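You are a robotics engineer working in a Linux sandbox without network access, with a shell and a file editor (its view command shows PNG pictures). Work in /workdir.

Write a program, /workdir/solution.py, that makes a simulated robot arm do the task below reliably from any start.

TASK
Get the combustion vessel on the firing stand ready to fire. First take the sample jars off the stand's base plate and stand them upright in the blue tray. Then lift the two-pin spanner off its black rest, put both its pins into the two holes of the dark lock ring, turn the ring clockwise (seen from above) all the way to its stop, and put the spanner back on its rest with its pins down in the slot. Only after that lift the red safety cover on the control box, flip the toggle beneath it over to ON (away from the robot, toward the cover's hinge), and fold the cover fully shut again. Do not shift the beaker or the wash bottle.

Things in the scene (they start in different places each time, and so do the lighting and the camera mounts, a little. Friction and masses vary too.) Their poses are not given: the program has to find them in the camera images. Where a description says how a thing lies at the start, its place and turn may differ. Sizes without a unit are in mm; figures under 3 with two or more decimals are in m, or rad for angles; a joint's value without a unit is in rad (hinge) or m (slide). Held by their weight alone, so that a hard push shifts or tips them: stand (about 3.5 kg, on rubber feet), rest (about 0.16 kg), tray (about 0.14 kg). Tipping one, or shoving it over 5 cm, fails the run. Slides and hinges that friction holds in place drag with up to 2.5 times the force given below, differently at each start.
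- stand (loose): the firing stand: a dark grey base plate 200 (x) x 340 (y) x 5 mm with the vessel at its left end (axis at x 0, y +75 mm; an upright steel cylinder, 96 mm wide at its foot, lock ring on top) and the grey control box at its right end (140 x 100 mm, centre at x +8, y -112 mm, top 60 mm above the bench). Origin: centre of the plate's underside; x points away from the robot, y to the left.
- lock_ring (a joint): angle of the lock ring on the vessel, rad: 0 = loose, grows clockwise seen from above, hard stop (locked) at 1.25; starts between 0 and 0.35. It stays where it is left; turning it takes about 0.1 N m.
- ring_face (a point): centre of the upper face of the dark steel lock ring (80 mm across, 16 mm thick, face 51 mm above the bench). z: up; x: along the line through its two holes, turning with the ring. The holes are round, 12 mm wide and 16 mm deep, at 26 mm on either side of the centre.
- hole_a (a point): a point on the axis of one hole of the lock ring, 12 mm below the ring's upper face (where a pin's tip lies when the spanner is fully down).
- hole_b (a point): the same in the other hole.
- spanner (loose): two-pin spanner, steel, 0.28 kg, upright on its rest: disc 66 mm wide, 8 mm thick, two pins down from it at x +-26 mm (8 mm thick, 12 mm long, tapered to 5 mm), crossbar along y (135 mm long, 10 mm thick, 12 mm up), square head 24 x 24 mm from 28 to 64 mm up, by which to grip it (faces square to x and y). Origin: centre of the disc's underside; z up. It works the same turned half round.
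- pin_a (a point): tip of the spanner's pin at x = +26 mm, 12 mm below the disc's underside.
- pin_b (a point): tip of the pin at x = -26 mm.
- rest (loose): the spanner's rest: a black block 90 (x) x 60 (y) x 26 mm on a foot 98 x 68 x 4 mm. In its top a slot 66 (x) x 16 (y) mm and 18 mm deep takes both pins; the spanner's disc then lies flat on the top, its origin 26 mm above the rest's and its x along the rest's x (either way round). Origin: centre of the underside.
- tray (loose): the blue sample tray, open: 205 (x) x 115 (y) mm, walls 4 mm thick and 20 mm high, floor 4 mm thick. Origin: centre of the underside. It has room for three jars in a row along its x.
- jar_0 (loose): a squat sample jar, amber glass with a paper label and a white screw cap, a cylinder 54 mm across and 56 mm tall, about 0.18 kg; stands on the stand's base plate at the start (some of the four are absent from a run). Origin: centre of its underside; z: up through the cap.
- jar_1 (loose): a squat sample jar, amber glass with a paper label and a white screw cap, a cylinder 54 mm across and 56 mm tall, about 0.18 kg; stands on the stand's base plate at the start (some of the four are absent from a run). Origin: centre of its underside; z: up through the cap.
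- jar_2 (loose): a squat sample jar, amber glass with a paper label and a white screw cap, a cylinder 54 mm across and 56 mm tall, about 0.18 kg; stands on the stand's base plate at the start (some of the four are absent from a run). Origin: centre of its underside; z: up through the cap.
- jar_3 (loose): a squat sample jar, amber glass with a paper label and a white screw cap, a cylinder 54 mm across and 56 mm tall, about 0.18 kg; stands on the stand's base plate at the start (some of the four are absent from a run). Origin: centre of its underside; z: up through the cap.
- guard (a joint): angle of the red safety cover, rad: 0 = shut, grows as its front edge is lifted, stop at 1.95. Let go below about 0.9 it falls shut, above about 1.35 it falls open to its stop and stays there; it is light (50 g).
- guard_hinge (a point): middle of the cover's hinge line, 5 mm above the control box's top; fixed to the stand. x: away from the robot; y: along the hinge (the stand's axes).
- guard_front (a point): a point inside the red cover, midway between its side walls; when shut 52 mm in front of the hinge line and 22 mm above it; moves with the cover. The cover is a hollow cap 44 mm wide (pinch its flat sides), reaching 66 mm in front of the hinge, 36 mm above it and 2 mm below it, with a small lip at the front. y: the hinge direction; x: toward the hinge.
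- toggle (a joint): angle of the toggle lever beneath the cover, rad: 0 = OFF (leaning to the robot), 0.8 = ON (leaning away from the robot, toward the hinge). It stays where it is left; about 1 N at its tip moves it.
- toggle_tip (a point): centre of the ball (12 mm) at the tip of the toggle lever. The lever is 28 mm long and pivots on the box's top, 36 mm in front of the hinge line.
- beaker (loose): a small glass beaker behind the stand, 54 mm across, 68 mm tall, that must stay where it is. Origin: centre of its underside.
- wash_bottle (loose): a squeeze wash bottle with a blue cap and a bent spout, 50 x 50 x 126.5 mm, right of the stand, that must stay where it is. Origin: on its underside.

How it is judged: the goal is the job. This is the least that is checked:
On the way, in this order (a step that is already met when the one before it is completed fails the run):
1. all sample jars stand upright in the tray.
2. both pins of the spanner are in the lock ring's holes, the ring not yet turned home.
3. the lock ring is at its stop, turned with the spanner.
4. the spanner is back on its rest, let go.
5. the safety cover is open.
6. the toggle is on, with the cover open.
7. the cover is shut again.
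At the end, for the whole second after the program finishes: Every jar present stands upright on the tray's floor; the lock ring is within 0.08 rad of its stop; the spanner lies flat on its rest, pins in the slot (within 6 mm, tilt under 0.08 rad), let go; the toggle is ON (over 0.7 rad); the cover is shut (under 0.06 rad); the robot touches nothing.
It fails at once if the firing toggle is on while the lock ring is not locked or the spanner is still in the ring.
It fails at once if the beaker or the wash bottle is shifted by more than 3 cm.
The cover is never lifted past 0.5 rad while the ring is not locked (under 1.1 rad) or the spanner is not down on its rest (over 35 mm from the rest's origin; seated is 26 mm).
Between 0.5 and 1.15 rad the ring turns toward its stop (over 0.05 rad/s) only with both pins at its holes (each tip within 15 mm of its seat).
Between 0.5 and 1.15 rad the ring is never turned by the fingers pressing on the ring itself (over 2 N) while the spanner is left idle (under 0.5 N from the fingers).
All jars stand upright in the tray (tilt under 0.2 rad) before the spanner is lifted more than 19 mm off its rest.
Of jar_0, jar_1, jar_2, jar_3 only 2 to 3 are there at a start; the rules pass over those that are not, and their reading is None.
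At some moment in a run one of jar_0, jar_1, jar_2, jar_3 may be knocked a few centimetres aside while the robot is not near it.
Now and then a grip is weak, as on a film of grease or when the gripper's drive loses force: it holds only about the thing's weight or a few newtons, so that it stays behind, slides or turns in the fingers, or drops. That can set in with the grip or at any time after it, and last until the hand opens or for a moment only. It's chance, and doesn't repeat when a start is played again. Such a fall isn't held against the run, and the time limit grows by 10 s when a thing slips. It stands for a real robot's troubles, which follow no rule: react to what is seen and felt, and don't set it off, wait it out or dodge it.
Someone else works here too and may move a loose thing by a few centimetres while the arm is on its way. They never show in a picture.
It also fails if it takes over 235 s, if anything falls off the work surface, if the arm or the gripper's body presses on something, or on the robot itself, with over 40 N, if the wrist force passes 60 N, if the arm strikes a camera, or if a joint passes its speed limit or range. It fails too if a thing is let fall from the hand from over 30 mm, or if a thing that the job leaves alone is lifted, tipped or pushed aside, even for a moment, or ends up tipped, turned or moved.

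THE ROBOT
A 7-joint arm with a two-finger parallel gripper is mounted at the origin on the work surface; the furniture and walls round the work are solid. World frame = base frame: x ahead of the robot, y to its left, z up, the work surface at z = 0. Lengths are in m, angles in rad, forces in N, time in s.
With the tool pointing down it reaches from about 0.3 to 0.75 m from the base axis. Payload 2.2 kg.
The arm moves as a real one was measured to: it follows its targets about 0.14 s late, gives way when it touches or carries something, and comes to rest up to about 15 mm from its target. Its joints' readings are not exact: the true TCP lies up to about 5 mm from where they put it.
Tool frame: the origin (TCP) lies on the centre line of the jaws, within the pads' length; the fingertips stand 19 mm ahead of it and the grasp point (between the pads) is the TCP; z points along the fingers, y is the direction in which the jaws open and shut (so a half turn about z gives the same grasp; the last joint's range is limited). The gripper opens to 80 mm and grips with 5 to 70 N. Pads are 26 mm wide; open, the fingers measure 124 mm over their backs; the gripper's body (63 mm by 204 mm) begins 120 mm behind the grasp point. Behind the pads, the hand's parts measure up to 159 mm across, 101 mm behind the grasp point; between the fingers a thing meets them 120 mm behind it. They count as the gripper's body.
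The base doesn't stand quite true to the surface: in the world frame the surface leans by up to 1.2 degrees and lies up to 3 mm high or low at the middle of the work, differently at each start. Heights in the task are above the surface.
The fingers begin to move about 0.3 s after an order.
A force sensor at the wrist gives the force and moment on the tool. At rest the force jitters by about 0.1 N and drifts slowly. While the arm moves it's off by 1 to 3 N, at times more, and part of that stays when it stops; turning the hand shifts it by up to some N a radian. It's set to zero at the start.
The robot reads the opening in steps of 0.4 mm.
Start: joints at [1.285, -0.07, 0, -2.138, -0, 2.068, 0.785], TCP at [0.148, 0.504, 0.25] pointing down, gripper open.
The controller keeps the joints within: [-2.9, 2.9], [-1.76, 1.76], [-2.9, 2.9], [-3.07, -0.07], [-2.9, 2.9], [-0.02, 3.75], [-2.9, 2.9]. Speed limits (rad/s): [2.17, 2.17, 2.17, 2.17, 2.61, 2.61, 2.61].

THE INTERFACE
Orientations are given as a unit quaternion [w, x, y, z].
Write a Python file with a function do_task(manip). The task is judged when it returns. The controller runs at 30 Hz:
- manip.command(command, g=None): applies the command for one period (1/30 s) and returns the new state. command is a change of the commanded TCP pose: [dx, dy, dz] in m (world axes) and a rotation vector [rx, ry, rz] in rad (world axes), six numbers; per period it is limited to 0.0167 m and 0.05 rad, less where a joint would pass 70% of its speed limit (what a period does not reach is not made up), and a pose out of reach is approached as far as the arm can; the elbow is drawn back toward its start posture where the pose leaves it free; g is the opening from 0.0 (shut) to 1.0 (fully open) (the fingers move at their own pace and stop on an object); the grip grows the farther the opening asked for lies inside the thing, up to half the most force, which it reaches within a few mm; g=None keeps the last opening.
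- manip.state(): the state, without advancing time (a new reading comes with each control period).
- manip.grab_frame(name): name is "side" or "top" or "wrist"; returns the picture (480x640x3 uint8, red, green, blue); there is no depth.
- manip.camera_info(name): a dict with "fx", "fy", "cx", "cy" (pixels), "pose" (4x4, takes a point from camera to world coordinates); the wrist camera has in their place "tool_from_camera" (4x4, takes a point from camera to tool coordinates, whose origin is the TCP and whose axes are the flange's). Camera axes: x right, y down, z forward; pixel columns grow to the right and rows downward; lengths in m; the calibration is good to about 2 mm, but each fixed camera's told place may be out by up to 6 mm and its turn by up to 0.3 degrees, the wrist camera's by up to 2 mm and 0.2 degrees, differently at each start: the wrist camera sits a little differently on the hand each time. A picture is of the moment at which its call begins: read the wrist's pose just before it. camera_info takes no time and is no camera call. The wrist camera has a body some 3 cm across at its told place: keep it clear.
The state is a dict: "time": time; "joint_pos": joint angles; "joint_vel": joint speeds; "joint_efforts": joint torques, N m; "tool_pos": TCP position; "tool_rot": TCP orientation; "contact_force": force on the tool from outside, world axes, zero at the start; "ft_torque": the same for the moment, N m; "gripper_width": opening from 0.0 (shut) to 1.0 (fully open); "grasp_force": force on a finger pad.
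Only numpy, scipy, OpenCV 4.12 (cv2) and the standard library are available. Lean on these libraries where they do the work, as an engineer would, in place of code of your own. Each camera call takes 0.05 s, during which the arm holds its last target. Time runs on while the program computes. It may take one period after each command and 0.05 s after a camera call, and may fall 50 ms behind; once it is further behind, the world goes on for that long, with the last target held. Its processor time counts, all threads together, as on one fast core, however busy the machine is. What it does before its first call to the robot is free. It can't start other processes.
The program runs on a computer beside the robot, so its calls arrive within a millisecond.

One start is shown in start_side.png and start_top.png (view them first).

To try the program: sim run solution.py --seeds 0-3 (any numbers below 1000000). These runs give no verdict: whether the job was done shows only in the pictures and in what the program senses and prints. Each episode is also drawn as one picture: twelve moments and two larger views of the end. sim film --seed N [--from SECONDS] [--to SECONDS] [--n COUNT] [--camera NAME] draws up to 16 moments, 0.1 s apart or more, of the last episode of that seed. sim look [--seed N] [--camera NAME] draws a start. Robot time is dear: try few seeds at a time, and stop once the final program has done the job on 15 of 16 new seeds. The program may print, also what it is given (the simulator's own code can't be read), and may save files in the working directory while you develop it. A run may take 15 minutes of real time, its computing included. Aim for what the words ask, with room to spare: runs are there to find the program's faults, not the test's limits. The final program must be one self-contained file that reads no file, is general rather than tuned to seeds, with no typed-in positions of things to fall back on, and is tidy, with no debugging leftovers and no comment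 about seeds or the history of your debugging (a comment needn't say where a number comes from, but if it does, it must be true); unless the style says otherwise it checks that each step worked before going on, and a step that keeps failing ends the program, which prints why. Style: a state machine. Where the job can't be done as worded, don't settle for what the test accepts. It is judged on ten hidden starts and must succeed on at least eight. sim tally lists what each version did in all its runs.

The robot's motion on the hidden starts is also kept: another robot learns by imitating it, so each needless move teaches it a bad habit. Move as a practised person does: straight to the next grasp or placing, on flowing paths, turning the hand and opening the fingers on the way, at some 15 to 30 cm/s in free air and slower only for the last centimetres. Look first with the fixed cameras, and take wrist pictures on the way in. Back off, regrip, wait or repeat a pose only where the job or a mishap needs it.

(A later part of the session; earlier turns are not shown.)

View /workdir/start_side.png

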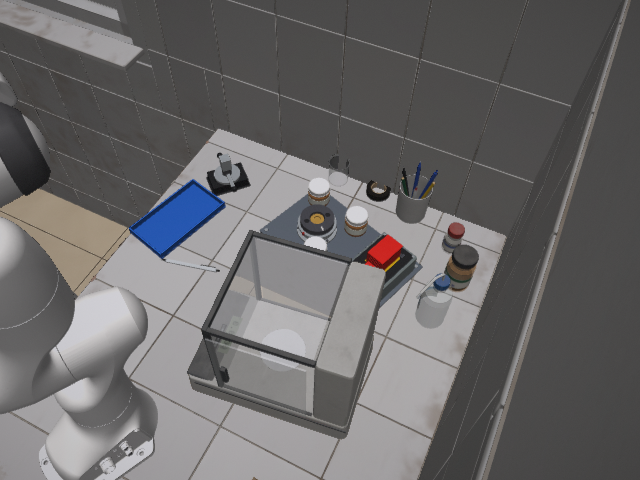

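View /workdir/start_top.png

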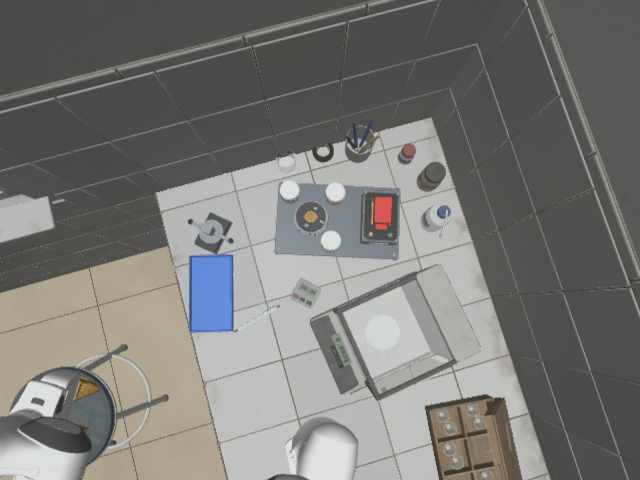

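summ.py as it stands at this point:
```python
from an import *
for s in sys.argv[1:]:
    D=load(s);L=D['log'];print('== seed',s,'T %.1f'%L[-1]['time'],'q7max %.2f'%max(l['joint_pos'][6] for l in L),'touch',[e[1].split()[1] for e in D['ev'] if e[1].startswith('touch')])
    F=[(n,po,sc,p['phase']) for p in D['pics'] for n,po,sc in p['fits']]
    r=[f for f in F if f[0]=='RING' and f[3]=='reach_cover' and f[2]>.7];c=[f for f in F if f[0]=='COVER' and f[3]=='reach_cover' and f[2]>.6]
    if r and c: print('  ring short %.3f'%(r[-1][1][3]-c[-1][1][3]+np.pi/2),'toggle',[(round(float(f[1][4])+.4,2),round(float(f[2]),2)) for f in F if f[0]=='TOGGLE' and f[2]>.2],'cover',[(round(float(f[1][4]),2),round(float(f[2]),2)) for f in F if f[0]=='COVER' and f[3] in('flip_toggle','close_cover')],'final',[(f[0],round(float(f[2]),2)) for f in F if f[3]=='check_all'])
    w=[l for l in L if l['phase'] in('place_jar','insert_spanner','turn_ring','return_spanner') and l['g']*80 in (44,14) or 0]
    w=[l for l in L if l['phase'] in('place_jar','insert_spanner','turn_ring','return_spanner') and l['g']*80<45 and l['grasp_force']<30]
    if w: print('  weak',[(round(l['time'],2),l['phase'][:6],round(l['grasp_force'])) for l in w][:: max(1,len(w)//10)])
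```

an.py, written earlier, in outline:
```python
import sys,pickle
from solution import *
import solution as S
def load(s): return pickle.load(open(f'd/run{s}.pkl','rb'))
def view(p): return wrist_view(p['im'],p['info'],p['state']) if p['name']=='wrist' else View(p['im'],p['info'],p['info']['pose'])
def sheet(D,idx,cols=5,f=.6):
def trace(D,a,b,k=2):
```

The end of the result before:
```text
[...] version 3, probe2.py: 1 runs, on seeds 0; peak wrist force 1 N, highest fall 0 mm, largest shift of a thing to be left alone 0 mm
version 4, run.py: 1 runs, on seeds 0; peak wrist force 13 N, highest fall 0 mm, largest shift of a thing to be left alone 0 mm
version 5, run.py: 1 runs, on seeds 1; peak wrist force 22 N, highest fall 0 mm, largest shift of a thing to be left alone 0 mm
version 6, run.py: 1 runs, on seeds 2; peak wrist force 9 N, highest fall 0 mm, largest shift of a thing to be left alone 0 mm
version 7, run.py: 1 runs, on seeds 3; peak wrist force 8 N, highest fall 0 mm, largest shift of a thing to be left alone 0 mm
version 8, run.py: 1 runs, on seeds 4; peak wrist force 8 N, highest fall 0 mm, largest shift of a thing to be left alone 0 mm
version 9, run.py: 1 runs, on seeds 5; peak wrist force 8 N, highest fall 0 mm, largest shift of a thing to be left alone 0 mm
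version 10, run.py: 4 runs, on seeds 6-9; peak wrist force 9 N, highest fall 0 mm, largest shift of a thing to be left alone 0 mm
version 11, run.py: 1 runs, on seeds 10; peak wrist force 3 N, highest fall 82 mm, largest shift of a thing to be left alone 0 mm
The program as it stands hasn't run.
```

```bash
cd /workdir && python3 summ.py 0 2 3 6 8; python3 -c "
from an import *
for s in (0,2,3,6,8):
    D=load(s);L=D['log']
    w=[l['time'] for l in L if l['phase'] in('place_jar','insert_spanner','turn_ring','return_spanner') and l['g']*80<45 and l['grasp_force']<30 ]
    w=[t for i,t in enumerate(w)]
    print('seed',s,np.round(w[:40],2))
"
```

View /workdir/start_top.png

```text
== seed 0 T 29.7 q7max 1.58 touch ['12.1', '12.2', '16.2']
  weak [(29.32, 'insert', 30), (29.35, 'insert', 23), (29.38, 'insert', 21), (29.42, 'insert', 21), (29.45, 'insert', 21), (29.48, 'insert', 21), (29.52, 'insert', 21), (29.55, 'insert', 21), (29.58, 'insert', 21), (29.62, 'insert', 21), (29.65, 'insert', 21), (29.68, 'insert', 21), (29.72, 'insert', 21)]
== seed 2 T 46.0 q7max 2.54 touch ['13.9', '18.2', '15.9', '10.0', '12.5']
  ring short -0.011 toggle [] cover [] final []
  weak [(29.13, 'insert', 27), (29.17, 'insert', 24), (29.2, 'insert', 24)]
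== seed 3 T 22.4 q7max 1.49 touch ['15.0', '18.4']
  weak [(22.02, 'place_', 14), (22.05, 'place_', 11), (22.08, 'place_', 10), (22.12, 'place_', 10), (22.15, 'place_', 10), (22.18, 'place_', 10), (22.22, 'place_', 10), (22.25, 'place_', 10), (22.28, 'place_', 10), (22.32, 'place_', 10), (22.35, 'place_', 10)]
== seed 6 T 48.0 q7max 2.64 touch ['12.9', '16.6', '15.2', '12.5', '14.0']
  ring short -0.009 toggle [(0.65, 0.21), (0.78, 0.71)] cover [(1.96, 0.9), (0.09, 0.96)] final [('TRAY', 0.95), ('CAP', 1.0), ('CAP', 1.0), ('CAP', 1.0), ('CAP', 0.46), ('LOADED_REST', 1.0)]
  weak [(22.97, 'insert', 18), (23.0, 'insert', 16)]
== seed 8 T 58.0 q7max 2.43 touch ['15.1', '17.2', '19.7', '20.9', '12.1', '14.6']
  ring short -0.011 toggle [(0.81, 0.71)] cover [(1.96, 0.9), (0.1, 0.96)] final [('TRAY', 0.93), ('CAP', 1.0), ('CAP', 1.0), ('CAP', 1.0), ('LOADED_REST', 1.0)]
  weak [(11.75, 'place_', 24), (11.78, 'place_', 18)]
seed 0 [29.32 29.35 29.38 29.42 29.45 29.48 29.52 29.55 29.58 29.62 29.65 29.68 29.72]
seed 2 [29.13 29.17 29.2 ]
seed 3 [22.02 22.05 22.08 22.12 22.15 22.18 22.22 22.25 22.28 22.32 22.35]
seed 6 [22.97 23.  ]
seed 8 [11.75 11.78]
```

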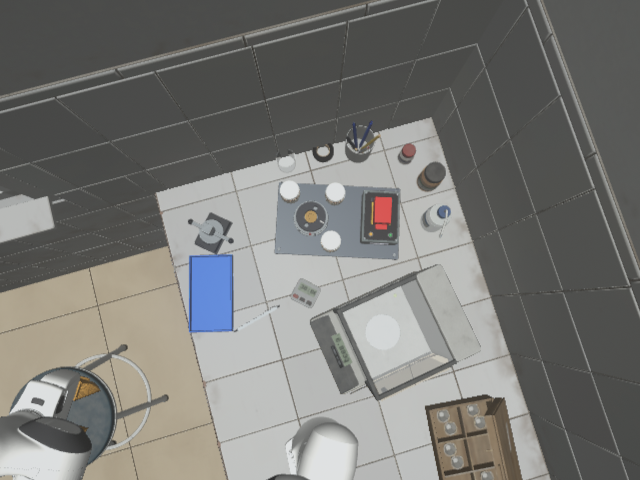

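```bash
cd /workdir && python3 -c "
from an import *
trace(load(3),21.2,22.5,1);print();trace(load(0),28.6,29.8,1);print();trace(load(2),28.9,29.5,1)
"
```

```bash
cd /workdir && python3 -c "
from an import *
D=load(10)
sheet(D,[5,7,9,19,20,21,26,27,35],3,1.0)
"
```

View /workdir/pics/a.png

```text
21.22 fetch_ja 0 [ 631.2  -38.8   66.3 -601.1   -0.1    3.6] [ -2.4  -0.2 -16.4   1.1   0.1  -3.6] [0.2 0.2 0.2] 0.01 w72.2 g72.0 F0.0
21.25 fetch_ja 0 [ 631.1  -38.7   62.6 -600.8    0.5    3. ] [ -2.4  -0.3 -14.3   0.8  -0.5  -3. ] [ 0.   0.1 -0.1] -0.00 w72.2 g72.0 F0.0
21.28 fetch_ja 0 [ 631.   -38.5   59.  -600.4    1.2    2.3] [ -2.2  -0.5 -11.7   0.4  -1.2  -2.3] [-0.2  0.2 -0.2] -0.01 w72.2 g44.0 F0.0
21.32 fetch_ja 0 [ 630.8  -38.3   55.5 -600.1    1.9    1.6] [-2.  -0.7 -8.7  0.1 -1.9 -1.6] [ 0.1  0.2 -0.9] -0.01 w72.2 g44.0 F0.0
21.35 fetch_ja 0 [ 630.6  -38.2   52.4 -599.8    2.6    0.9] [-1.9 -0.8 -5.7 -0.2 -2.6 -0.9] [-0.1  0.2 -1. ] 0.00 w72.2 g44.0 F0.0
21.38 fetch_ja 0 [ 630.5  -38.1   49.6 -599.6    3.2    0.4] [-1.7 -0.9 -3.  -0.4 -3.2 -0.4] [-0.4 -0.  -0.8] 0.01 w72.2 g44.0 F0.0
21.42 fetch_ja 0 [ 630.4  -38.1   47.4 -599.6    3.6    0.1] [-1.6 -0.9 -0.8 -0.4 -3.6 -0.1] [-0.1  0.1 -0.6] 0.02 w72.2 g44.0 F0.0
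21.45 fetch_ja 0 [ 630.3  -38.1   45.8 -599.6    3.8    0.1] [-1.6 -0.9  0.8 -0.4 -3.8 -0.1] [-0.2  0.2 -0.7] -0.01 w72.2 g44.0 F0.0
21.48 fetch_ja 0 [ 630.4  -38.1   44.8 -599.8    3.8    0.3] [-1.6 -0.9  1.9 -0.2 -3.8 -0.3] [ 0.2  0.1 -0.9] -0.00 w72.2 g44.0 F0.0
21.52 fetch_ja 0 [ 630.5  -38.2   44.3 -600.     3.7    0.8] [-1.7 -0.8  2.3  0.  -3.7 -0.8] [ 0.1  0.1 -0.8] 0.01 w72.2 g44.0 F0.0
21.55 fetch_ja 0 [ 630.6  -38.3   44.3 -600.4    3.5    1.4] [-1.9 -0.7  2.4  0.4 -3.5 -1.4] [-0.6  0.  -0.2] -0.01 w72.2 g44.0 F0.0
21.58 fetch_ja 0 [ 631.   -38.5   44.3 -600.7    2.7    2.3] [-2.2 -0.5  2.3  0.7 -2.7 -2.3] [-0.  -0.1  0.2] 0.00 w71.0 g44.0 F0.0
21.62 fetch_ja 0 [ 631.2  -38.6   44.4 -601.1    2.1    3. ] [-2.4 -0.4  2.2  1.1 -2.1 -3. ] [-0.1 -0.3 -0.3] 0.01 w68.6 g44.0 F0.0
21.65 fetch_ja 0 [ 631.4  -38.8   44.4 -601.5    1.6    3.6] [-2.6 -0.2  2.2  1.5 -1.6 -3.6] [-0.  -0.3  0. ] -0.01 w65.8 g44.0 F0.0
21.68 fetch_ja 0 [ 631.5  -38.9   44.5 -601.8    1.4    4.1] [-2.7 -0.1  2.2  1.8 -1.4 -4.1] [-0.1 -0.3 -0. ] -0.00 w62.7 g44.0 F0.0
21.72 fetch_ja 0 [ 631.6  -38.9   44.5 -602.     1.4    4.5] [-2.8 -0.   2.2  2.  -1.4 -4.5] [ 0.  -0.3  0.2] -0.00 w59.5 g44.0 F0.0
21.75 fetch_ja 0 [ 631.6  -38.9   44.4 -602.1    1.6    4.8] [-2.8 -0.1  2.2  2.1 -1.6 -4.8] [-0.2 -0.2 -0.1] -0.01 w56.3 g44.0 F0.0
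21.78 fetch_ja 1 [ 631.6  -38.9   44.4 -602.     1.7    4.9] [-2.8 -0.1  2.2  2.  -1.7 -4.9] [-0.5 -0.8  0.1] -0.00 w53.1 g44.0 F1.6
21.82 fetch_ja 1 [ 631.6  -38.8   44.4 -601.7    1.7    5. ] [-2.8 -0.2  2.2  1.7 -1.7 -5. ] [-0.1 -0.4  0.1] -0.01 w51.2 g44.0 F35.0
21.85 place_ja 1 [ 631.6  -38.8   44.4 -601.4    1.8    5. ] [-2.8 -0.2  2.4  1.4 -1.8 -5. ] [-0.  -0.5  0.6] 0.00 w51.2 g44.0 F35.0
21.88 place_ja 1 [ 631.6  -38.8   44.4 -601.1    1.8    5.1] [-2.8 -0.2  3.2  1.1 -1.8 -5.1] [ 0.  -0.4  0.4] 0.00 w51.2 g44.0 F35.0
21.92 place_ja 1 [ 631.6  -38.8   44.4 -600.8    1.9    5.3] [-2.8 -0.2  4.5  0.8 -1.9 -5.3] [ 0.  -0.5 -0.1] -0.01 w51.2 g44.0 F35.0
21.95 place_ja 1 [ 631.6  -38.8   44.4 -600.5    1.9    5.4] [-2.8 -0.2  6.3  0.5 -1.9 -5.4] [ 0.  -0.3 -0.7] -0.01 w51.2 g44.0 F35.0
21.98 place_ja 1 [ 631.6  -38.7   44.5 -600.1    2.     5.6] [-2.8 -0.3  8.8  0.1 -2.  -5.6] [-0.  -0.3 -1.3] -0.02 w50.8 g44.0 F35.3
22.02 place_ja 1 [ 631.7  -38.7   44.6 -599.7    2.     5.8] [-2.9 -0.3 11.9 -0.3 -2.  -5.8] [-0.2 -0.1 -1.7] -0.01 w51.5 g44.0 F13.9
22.05 place_ja 1 [ 631.8  -38.6   44.9 -599.1    1.5    6.2] [-3.  -0.4 15.2 -0.9 -1.5 -6.2] [-0.  -0.1 -2. ] -0.00 w51.9 g44.0 F10.9
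22.08 place_ja 1 [ 632.2  -38.6   45.7 -598.4    0.6    6.8] [-3.4 -0.4 18.6 -1.6 -0.6 -6.8] [-0.1 -0.2 -2.1] -0.00 w51.9 g44.0 F10.2
22.12 place_ja 1 [ 632.6  -38.6   47.  -597.6   -0.8    7.6] [-3.8 -0.4 22.  -2.4  0.8 -7.6] [-0.  -0.7 -2.1] 0.01 w51.9 g44.0 F10.1
22.15 place_ja 1 [ 633.   -38.6   48.8 -596.7   -1.9    8.2] [-4.2 -0.4 25.  -3.3  1.9 -8.2] [ 0.1 -0.6 -2.3] 0.00 w51.9 g44.0 F10.0
22.18 place_ja 1 [ 633.2  -38.6   51.3 -595.8   -2.6    8.7] [-4.4 -0.4 27.7 -4.2  2.6 -8.7] [-0.2 -0.5 -2.1] -0.00 w51.9 g44.0 F10.0
22.22 place_ja 1 [ 633.2  -38.6   54.4 -594.8   -2.8    9. ] [-4.4 -0.4 29.7 -5.2  2.8 -9. ] [-0.1 -0.3 -2.6] 0.00 w51.5 g44.0 F10.0
22.25 place_ja 0 [ 633.1  -38.5   58.2 -593.9   -2.7    9.3] [-4.4 -0.4 31.1 -6.   2.7 -9.3] [-0.3  0.1 -2. ] -0.00 w51.5 g44.0 F10.0
22.28 place_ja 0 [ 632.8  -38.5   62.6 -592.6   -2.3    9.1] [-4.3 -0.1 31.8 -6.9  2.3 -9.1] [-0.1  0.1 -1.8] 0.00 w51.2 g44.0 F10.0
22.32 place_ja 0 [ 632.3  -38.5   67.7 -590.9   -1.5    8.4] [-4.2  0.3 31.4 -7.9  1.5 -8.4] [-0.5  0.1 -2.2] -0.01 w50.8 g44.0 F10.0
22.35 place_ja 0 [ 631.7  -38.5   73.4 -589.4   -0.8    7.8] [-4.1  0.8 30.2 -8.5  0.8 -7.8] [-0.6  0.7 -1.5] -0.01 w49.6 g44.0 F9.9

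28.62 fetch_sp 0 [566.1 285.4  78.3 364.1   1.2  -1.9] [-2.5 -0.7 -5.8 -1.6 -1.2  1.9] [ 0.5 -0.2 -0.8] -0.01 w50.0 g14.0 F0.0
28.65 fetch_sp 0 [565.7 285.   74.8 363.9   2.2  -2.1] [-2.1 -0.3 -2.3 -1.4 -2.2  2.1] [ 0.7 -0.3 -0.6] 0.00 w50.0 g14.0 F0.0
28.68 fetch_sp 0 [565.3 284.7  72.  363.7   3.1  -2.2] [-1.7  0.   0.5 -1.1 -3.1  2.2] [ 0.6 -0.2 -0.8] 0.00 w50.0 g14.0 F0.0
28.72 fetch_sp 0 [565.  284.4  69.8 363.5   3.8  -2.3] [-1.4  0.3  2.7 -1.  -3.8  2.3] [ 0.5  0.  -1. ] -0.01 w50.0 g14.0 F0.0
28.75 fetch_sp 0 [564.9 284.2  68.4 363.3   4.1  -2.4] [-1.3  0.5  4.1 -0.8 -4.1  2.4] [-0.  -0.4 -0.9] -0.01 w50.0 g14.0 F0.0
28.78 fetch_sp 0 [564.8 284.1  67.7 363.3   4.   -2.4] [-1.1  0.6  4.8 -0.8 -4.   2.4] [ 0.2 -0.3 -0.7] -0.02 w50.0 g14.0 F0.0
28.82 fetch_sp 0 [564.8 284.   67.5 363.3   3.6  -2.4] [-1.2  0.7  5.  -0.7 -3.6  2.4] [-0.1 -0.7 -0.2] -0.01 w50.0 g14.0 F0.0
28.85 fetch_sp 0 [565.1 284.2  67.6 363.3   2.5  -2.2] [-1.5  0.5  4.9 -0.8 -2.5  2.2] [ 0.4 -0.3  0.1] 0.01 w48.8 g14.0 F0.0
28.88 fetch_sp 0 [565.4 284.3  67.7 363.2   1.4  -2.1] [-1.7  0.4  4.8 -0.7 -1.4  2.1] [ 0.2 -0.4  0.1] -0.00 w46.8 g14.0 F0.0
28.92 fetch_sp 0 [565.6 284.5  67.8 363.3   0.4  -2. ] [-2.   0.2  4.7 -0.7 -0.4  2. ] [ 0.4 -0.3 -0. ] 0.00 w44.0 g14.0 F0.0
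28.95 fetch_sp 0 [565.8 284.5  68.  363.3  -0.3  -2. ] [-2.2  0.2  4.5 -0.7  0.3  2. ] [ 0.5 -0.1  0.1] 0.00 w40.8 g14.0 F0.0
28.98 fetch_sp 0 [565.9 284.6  68.1 363.2  -0.6  -1.9] [-2.3  0.1  4.4 -0.7  0.6  1.9] [ 0.5 -0.3 -0. ] -0.01 w37.7 g14.0 F0.0
29.02 fetch_sp 0 [566.  284.6  68.4 363.2  -1.1  -1.9] [-2.4  0.1  4.1 -0.7  1.1  1.9] [ 0.6 -0.1  0.2] 0.00 w34.5 g14.0 F0.0
29.05 fetch_sp 0 [566.1 284.7  68.8 363.3  -1.6  -1.8] [-2.5 -0.   3.7 -0.7  1.6  1.8] [ 0.4 -0.2  0. ] -0.01 w30.9 g14.0 F0.0
29.08 fetch_sp 0 [566.3 284.8  69.2 363.3  -2.3  -1.7] [-2.7 -0.1  3.3 -0.7  2.3  1.7] [ 0.4 -0.2  0.1] -0.01 w27.8 g14.0 F0.0
29.12 fetch_sp 1 [566.5 284.9  69.7 363.2  -3.   -1.6] [-2.8 -0.2  2.8 -0.7  3.   1.6] [-0.3  1.5 -0.9] -0.05 w24.6 g14.0 F0.8
29.15 fetch_sp 1 [566.5 285.   69.9 363.4  -3.4  -1.6] [-2.9 -0.3  2.6 -0.9  3.4  1.6] [ 0.2  0.3 -2.5] -0.03 w21.8 g14.0 F35.2
29.18 insert_s 1 [566.5 284.9  69.9 363.4  -3.3  -1.6] [-2.8 -0.2  2.9 -0.9  3.3  1.6] [ 0.6 -0.5 -1.5] 0.00 w21.8 g14.0 F35.0
29.22 insert_s 1 [566.4 284.9  69.8 363.3  -3.2  -1.7] [-2.8 -0.2  3.8 -0.8  3.2  1.7] [ 0.7 -0.2 -1.2] 0.00 w21.8 g14.0 F35.0
29.25 insert_s 1 [566.4 284.9  69.8 363.4  -3.2  -1.7] [-2.8 -0.2  5.3 -0.8  3.2  1.7] [ 0.4 -0.1 -1.2] -0.01 w21.8 g14.0 F35.0
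29.28 insert_s 1 [566.4 284.9  69.8 363.4  -3.2  -1.6] [-2.8 -0.2  7.6 -0.9  3.2  1.6] [ 0.6 -0.2 -2. ] -0.02 w21.8 g14.0 F35.0
29.32 insert_s 1 [566.4 284.9  69.9 363.4  -3.3  -1.6] [-2.8 -0.2 10.5 -0.9  3.3  1.6] [ 0.4 -0.1 -2.4] -0.01 w22.2 g14.0 F29.9
29.35 insert_s 1 [566.5 285.   70.1 363.4  -3.7  -1.6] [-2.9 -0.3 13.9 -0.9  3.7  1.6] [ 0.2 -0.2 -2.3] 0.00 w22.6 g14.0 F22.9
29.38 insert_s 1 [566.6 285.   70.6 363.4  -4.2  -1.5] [-3.  -0.3 17.6 -0.8  4.2  1.5] [ 0.3 -0.5 -2.6] 0.01 w22.6 g14.0 F21.4
29.42 insert_s 1 [566.7 285.1  71.6 363.4  -4.8  -1.4] [-3.1 -0.4 21.3 -0.8  4.8  1.4] [ 0.4 -0.6 -2.4] -0.00 w22.6 g14.0 F21.1
29.45 insert_s 1 [566.8 285.1  73.1 363.4  -5.2  -1.4] [-3.1 -0.4 24.8 -0.9  5.2  1.4] [ 0.6 -0.4 -2.8] 0.00 w22.6 g14.0 F21.0
29.48 insert_s 1 [566.7 285.1  75.3 363.4  -5.4  -1.3] [-3.1 -0.4 27.8 -0.8  5.4  1.3] [ 0.8 -0.1 -3.2] -0.01 w22.6 g14.0 F21.0
29.52 insert_s 1 [566.5 285.   78.3 363.4  -5.5  -1.2] [-2.9 -0.3 30.  -0.8  5.5  1.2] [ 0.3  0.5 -3.1] -0.01 w22.6 g14.0 F21.0
29.55 insert_s 1 [566.3 284.9  81.9 363.3  -5.5  -1.1] [-2.7 -0.2 31.4 -0.8  5.5  1.1] [ 0.7  0.1 -3.3] -0.00 w22.6 g14.0 F21.0
29.58 insert_s 1 [566.  284.8  86.2 363.3  -5.5  -1. ] [-2.4 -0.1 31.9 -0.8  5.5  1. ] [ 0.1 -0.1 -2.9] -0.02 w22.6 g14.0 F21.0
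29.62 insert_s 0 [565.8 284.7  91.1 363.3  -5.5  -0.9] [-2.1 -0.2 31.3 -1.4  5.5  0.9] [ 0.   0.5 -3.3] 0.00 w22.2 g14.0 F21.0
29.65 insert_s 0 [565.4 284.6  96.5 363.3  -5.1  -0.8] [-1.8 -0.5 29.7 -3.1  5.1  0.8] [ 0.5  0.  -3.3] -0.02 w21.8 g14.0 F21.0
29.68 insert_s 0 [565.  284.4 102.4 363.3  -4.4  -0.7] [-1.3 -1.3 26.9 -6.1  4.4  0.7] [ 0.1 -0.3 -3. ] -0.02 w21.0 g14.0 F21.0
29.72 insert_s 0 [564.6 284.2 108.7 363.3  -3.7  -0.6] [ -0.8  -2.4  23.1 -10.5   3.7   0.6] [ 0.5 -0.1 -2.6] -0.01 w19.4 g14.0 F20.9

28.90 insert_s 0 [ 393.   257.9  134.7 -419.5   -6.7    2.7] [ 25.2 -21.5   0.8 -13.7   6.7  -2.7] [-1.3  1.  -3.1] -0.00 w21.8 g14.0 F35.0
28.93 insert_s 0 [ 396.6  253.   135.2 -422.9   -6.     2.6] [ 26.7 -22.3   0.2 -15.3   6.   -2.6] [-1.   0.9 -3.3] 0.02 w21.8 g14.0 F35.0
28.97 insert_s 0 [ 400.7  247.7  135.8 -426.7   -5.5    2.6] [ 27.9 -23.   -0.4 -16.8   5.5  -2.6] [-0.8  0.7 -3.1] 0.01 w21.8 g14.0 F35.0
29.00 insert_s 0 [ 405.1  242.1  136.4 -430.9   -5.     2.8] [ 29.  -23.6  -1.  -18.    5.   -2.8] [-0.3  0.4 -2.4] 0.00 w21.8 g14.0 F35.0
29.03 insert_s 0 [ 409.8  236.4  137.  -435.4   -4.8    3.1] [ 29.9 -24.2  -1.6 -19.1   4.8  -3.1] [-0.7  0.  -2.8] 0.01 w21.8 g14.0 F35.0
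29.07 insert_s 0 [ 414.9  230.4  137.5 -440.1   -4.6    3.4] [ 30.6 -24.7  -2.1 -20.1   4.6  -3.4] [ 0.1 -0.6 -3. ] 0.00 w21.8 g14.0 F35.0
29.10 insert_s 0 [ 420.2  224.2  137.9 -445.    -4.5    3.5] [ 31.2 -25.1  -2.5 -21.    4.5  -3.5] [-0.2 -0.4 -2.6] -0.01 w21.8 g14.0 F35.0
29.13 insert_s 0 [ 425.7  217.9  138.2 -450.2   -4.5    3.6] [ 31.7 -25.5  -2.8 -21.8   4.5  -3.6] [ 0.2  0.1 -2.5] -0.01 w21.8 g14.0 F26.9
29.17 insert_s 0 [ 431.3  211.4  138.4 -455.4   -4.6    3.5] [ 32.1 -25.9  -2.9 -22.5   4.6  -3.5] [-0.5  0.5 -2. ] -0.00 w22.2 g14.0 F24.3
29.20 insert_s 0 [ 437.1  204.8  138.4 -460.7   -4.7    3.1] [ 32.4 -26.2  -3.  -23.3   4.7  -3.1] [-0.9 -0.4 -1.3] -0.01 w22.2 g14.0 F23.7
29.23 insert_s 0 [ 442.8  198.1  138.1 -466.1   -4.5    2.1] [ 32.8 -26.3  -2.7 -24.    4.5  -2.1] [-0.1 -0.7 -1.3] -0.00 w21.8 g14.0 F35.0
29.27 insert_s 0 [ 448.6  191.2  137.7 -471.5   -4.5    1. ] [ 33.2 -26.4  -2.3 -24.6   4.5  -1. ] [ 0.1 -0.4 -2.1] -0.01 w21.8 g14.0 F35.0
29.30 insert_s 0 [ 454.5  184.3  137.2 -476.9   -4.6   -0.3] [ 33.4 -26.4  -1.8 -25.3   4.6   0.3] [-0.3 -0.4 -3.4] 0.00 w21.8 g14.0 F35.0
29.33 insert_s 0 [ 460.5  177.4  136.7 -482.6   -4.5   -1.5] [ 33.6 -26.4  -1.3 -25.7   4.5   1.5] [ 0.3  0.2 -3. ] -0.00 w21.8 g14.0 F35.0
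29.37 insert_s 0 [ 466.4  170.5  136.2 -488.3   -4.1   -2.4] [ 33.6 -26.3  -0.8 -25.9   4.1   2.4] [ 0.8 -0.9 -2.2] -0.00 w21.8 g14.0 F35.0
29.40 insert_s 0 [ 472.4  163.7  135.7 -494.2   -3.4   -3. ] [ 33.6 -26.2  -0.3 -25.9   3.4   3. ] [ 0.2 -0.3 -2.6] -0.00 w21.8 g14.0 F35.0
29.43 insert_s 0 [ 478.5  156.9  135.2 -500.2   -2.6   -3.3] [ 33.5 -26.    0.2 -25.8   2.6   3.3] [ 0.3 -0.  -3.1] -0.00 w21.8 g14.0 F35.0
29.47 insert_s 0 [ 484.5  150.1  134.9 -506.1   -1.7   -3.4] [ 33.2 -25.8   0.6 -25.6   1.7   3.4] [ 1.  -0.8 -3.1] -0.01 w21.8 g14.0 F35.0
29.50 insert_s 0 [ 490.5  143.4  134.6 -511.9   -0.9   -3.4] [ 32.8 -25.3   0.8 -25.3   0.9   3.4] [ 1.   0.3 -2.4] -0.01 w21.8 g14.0 F35.0
```

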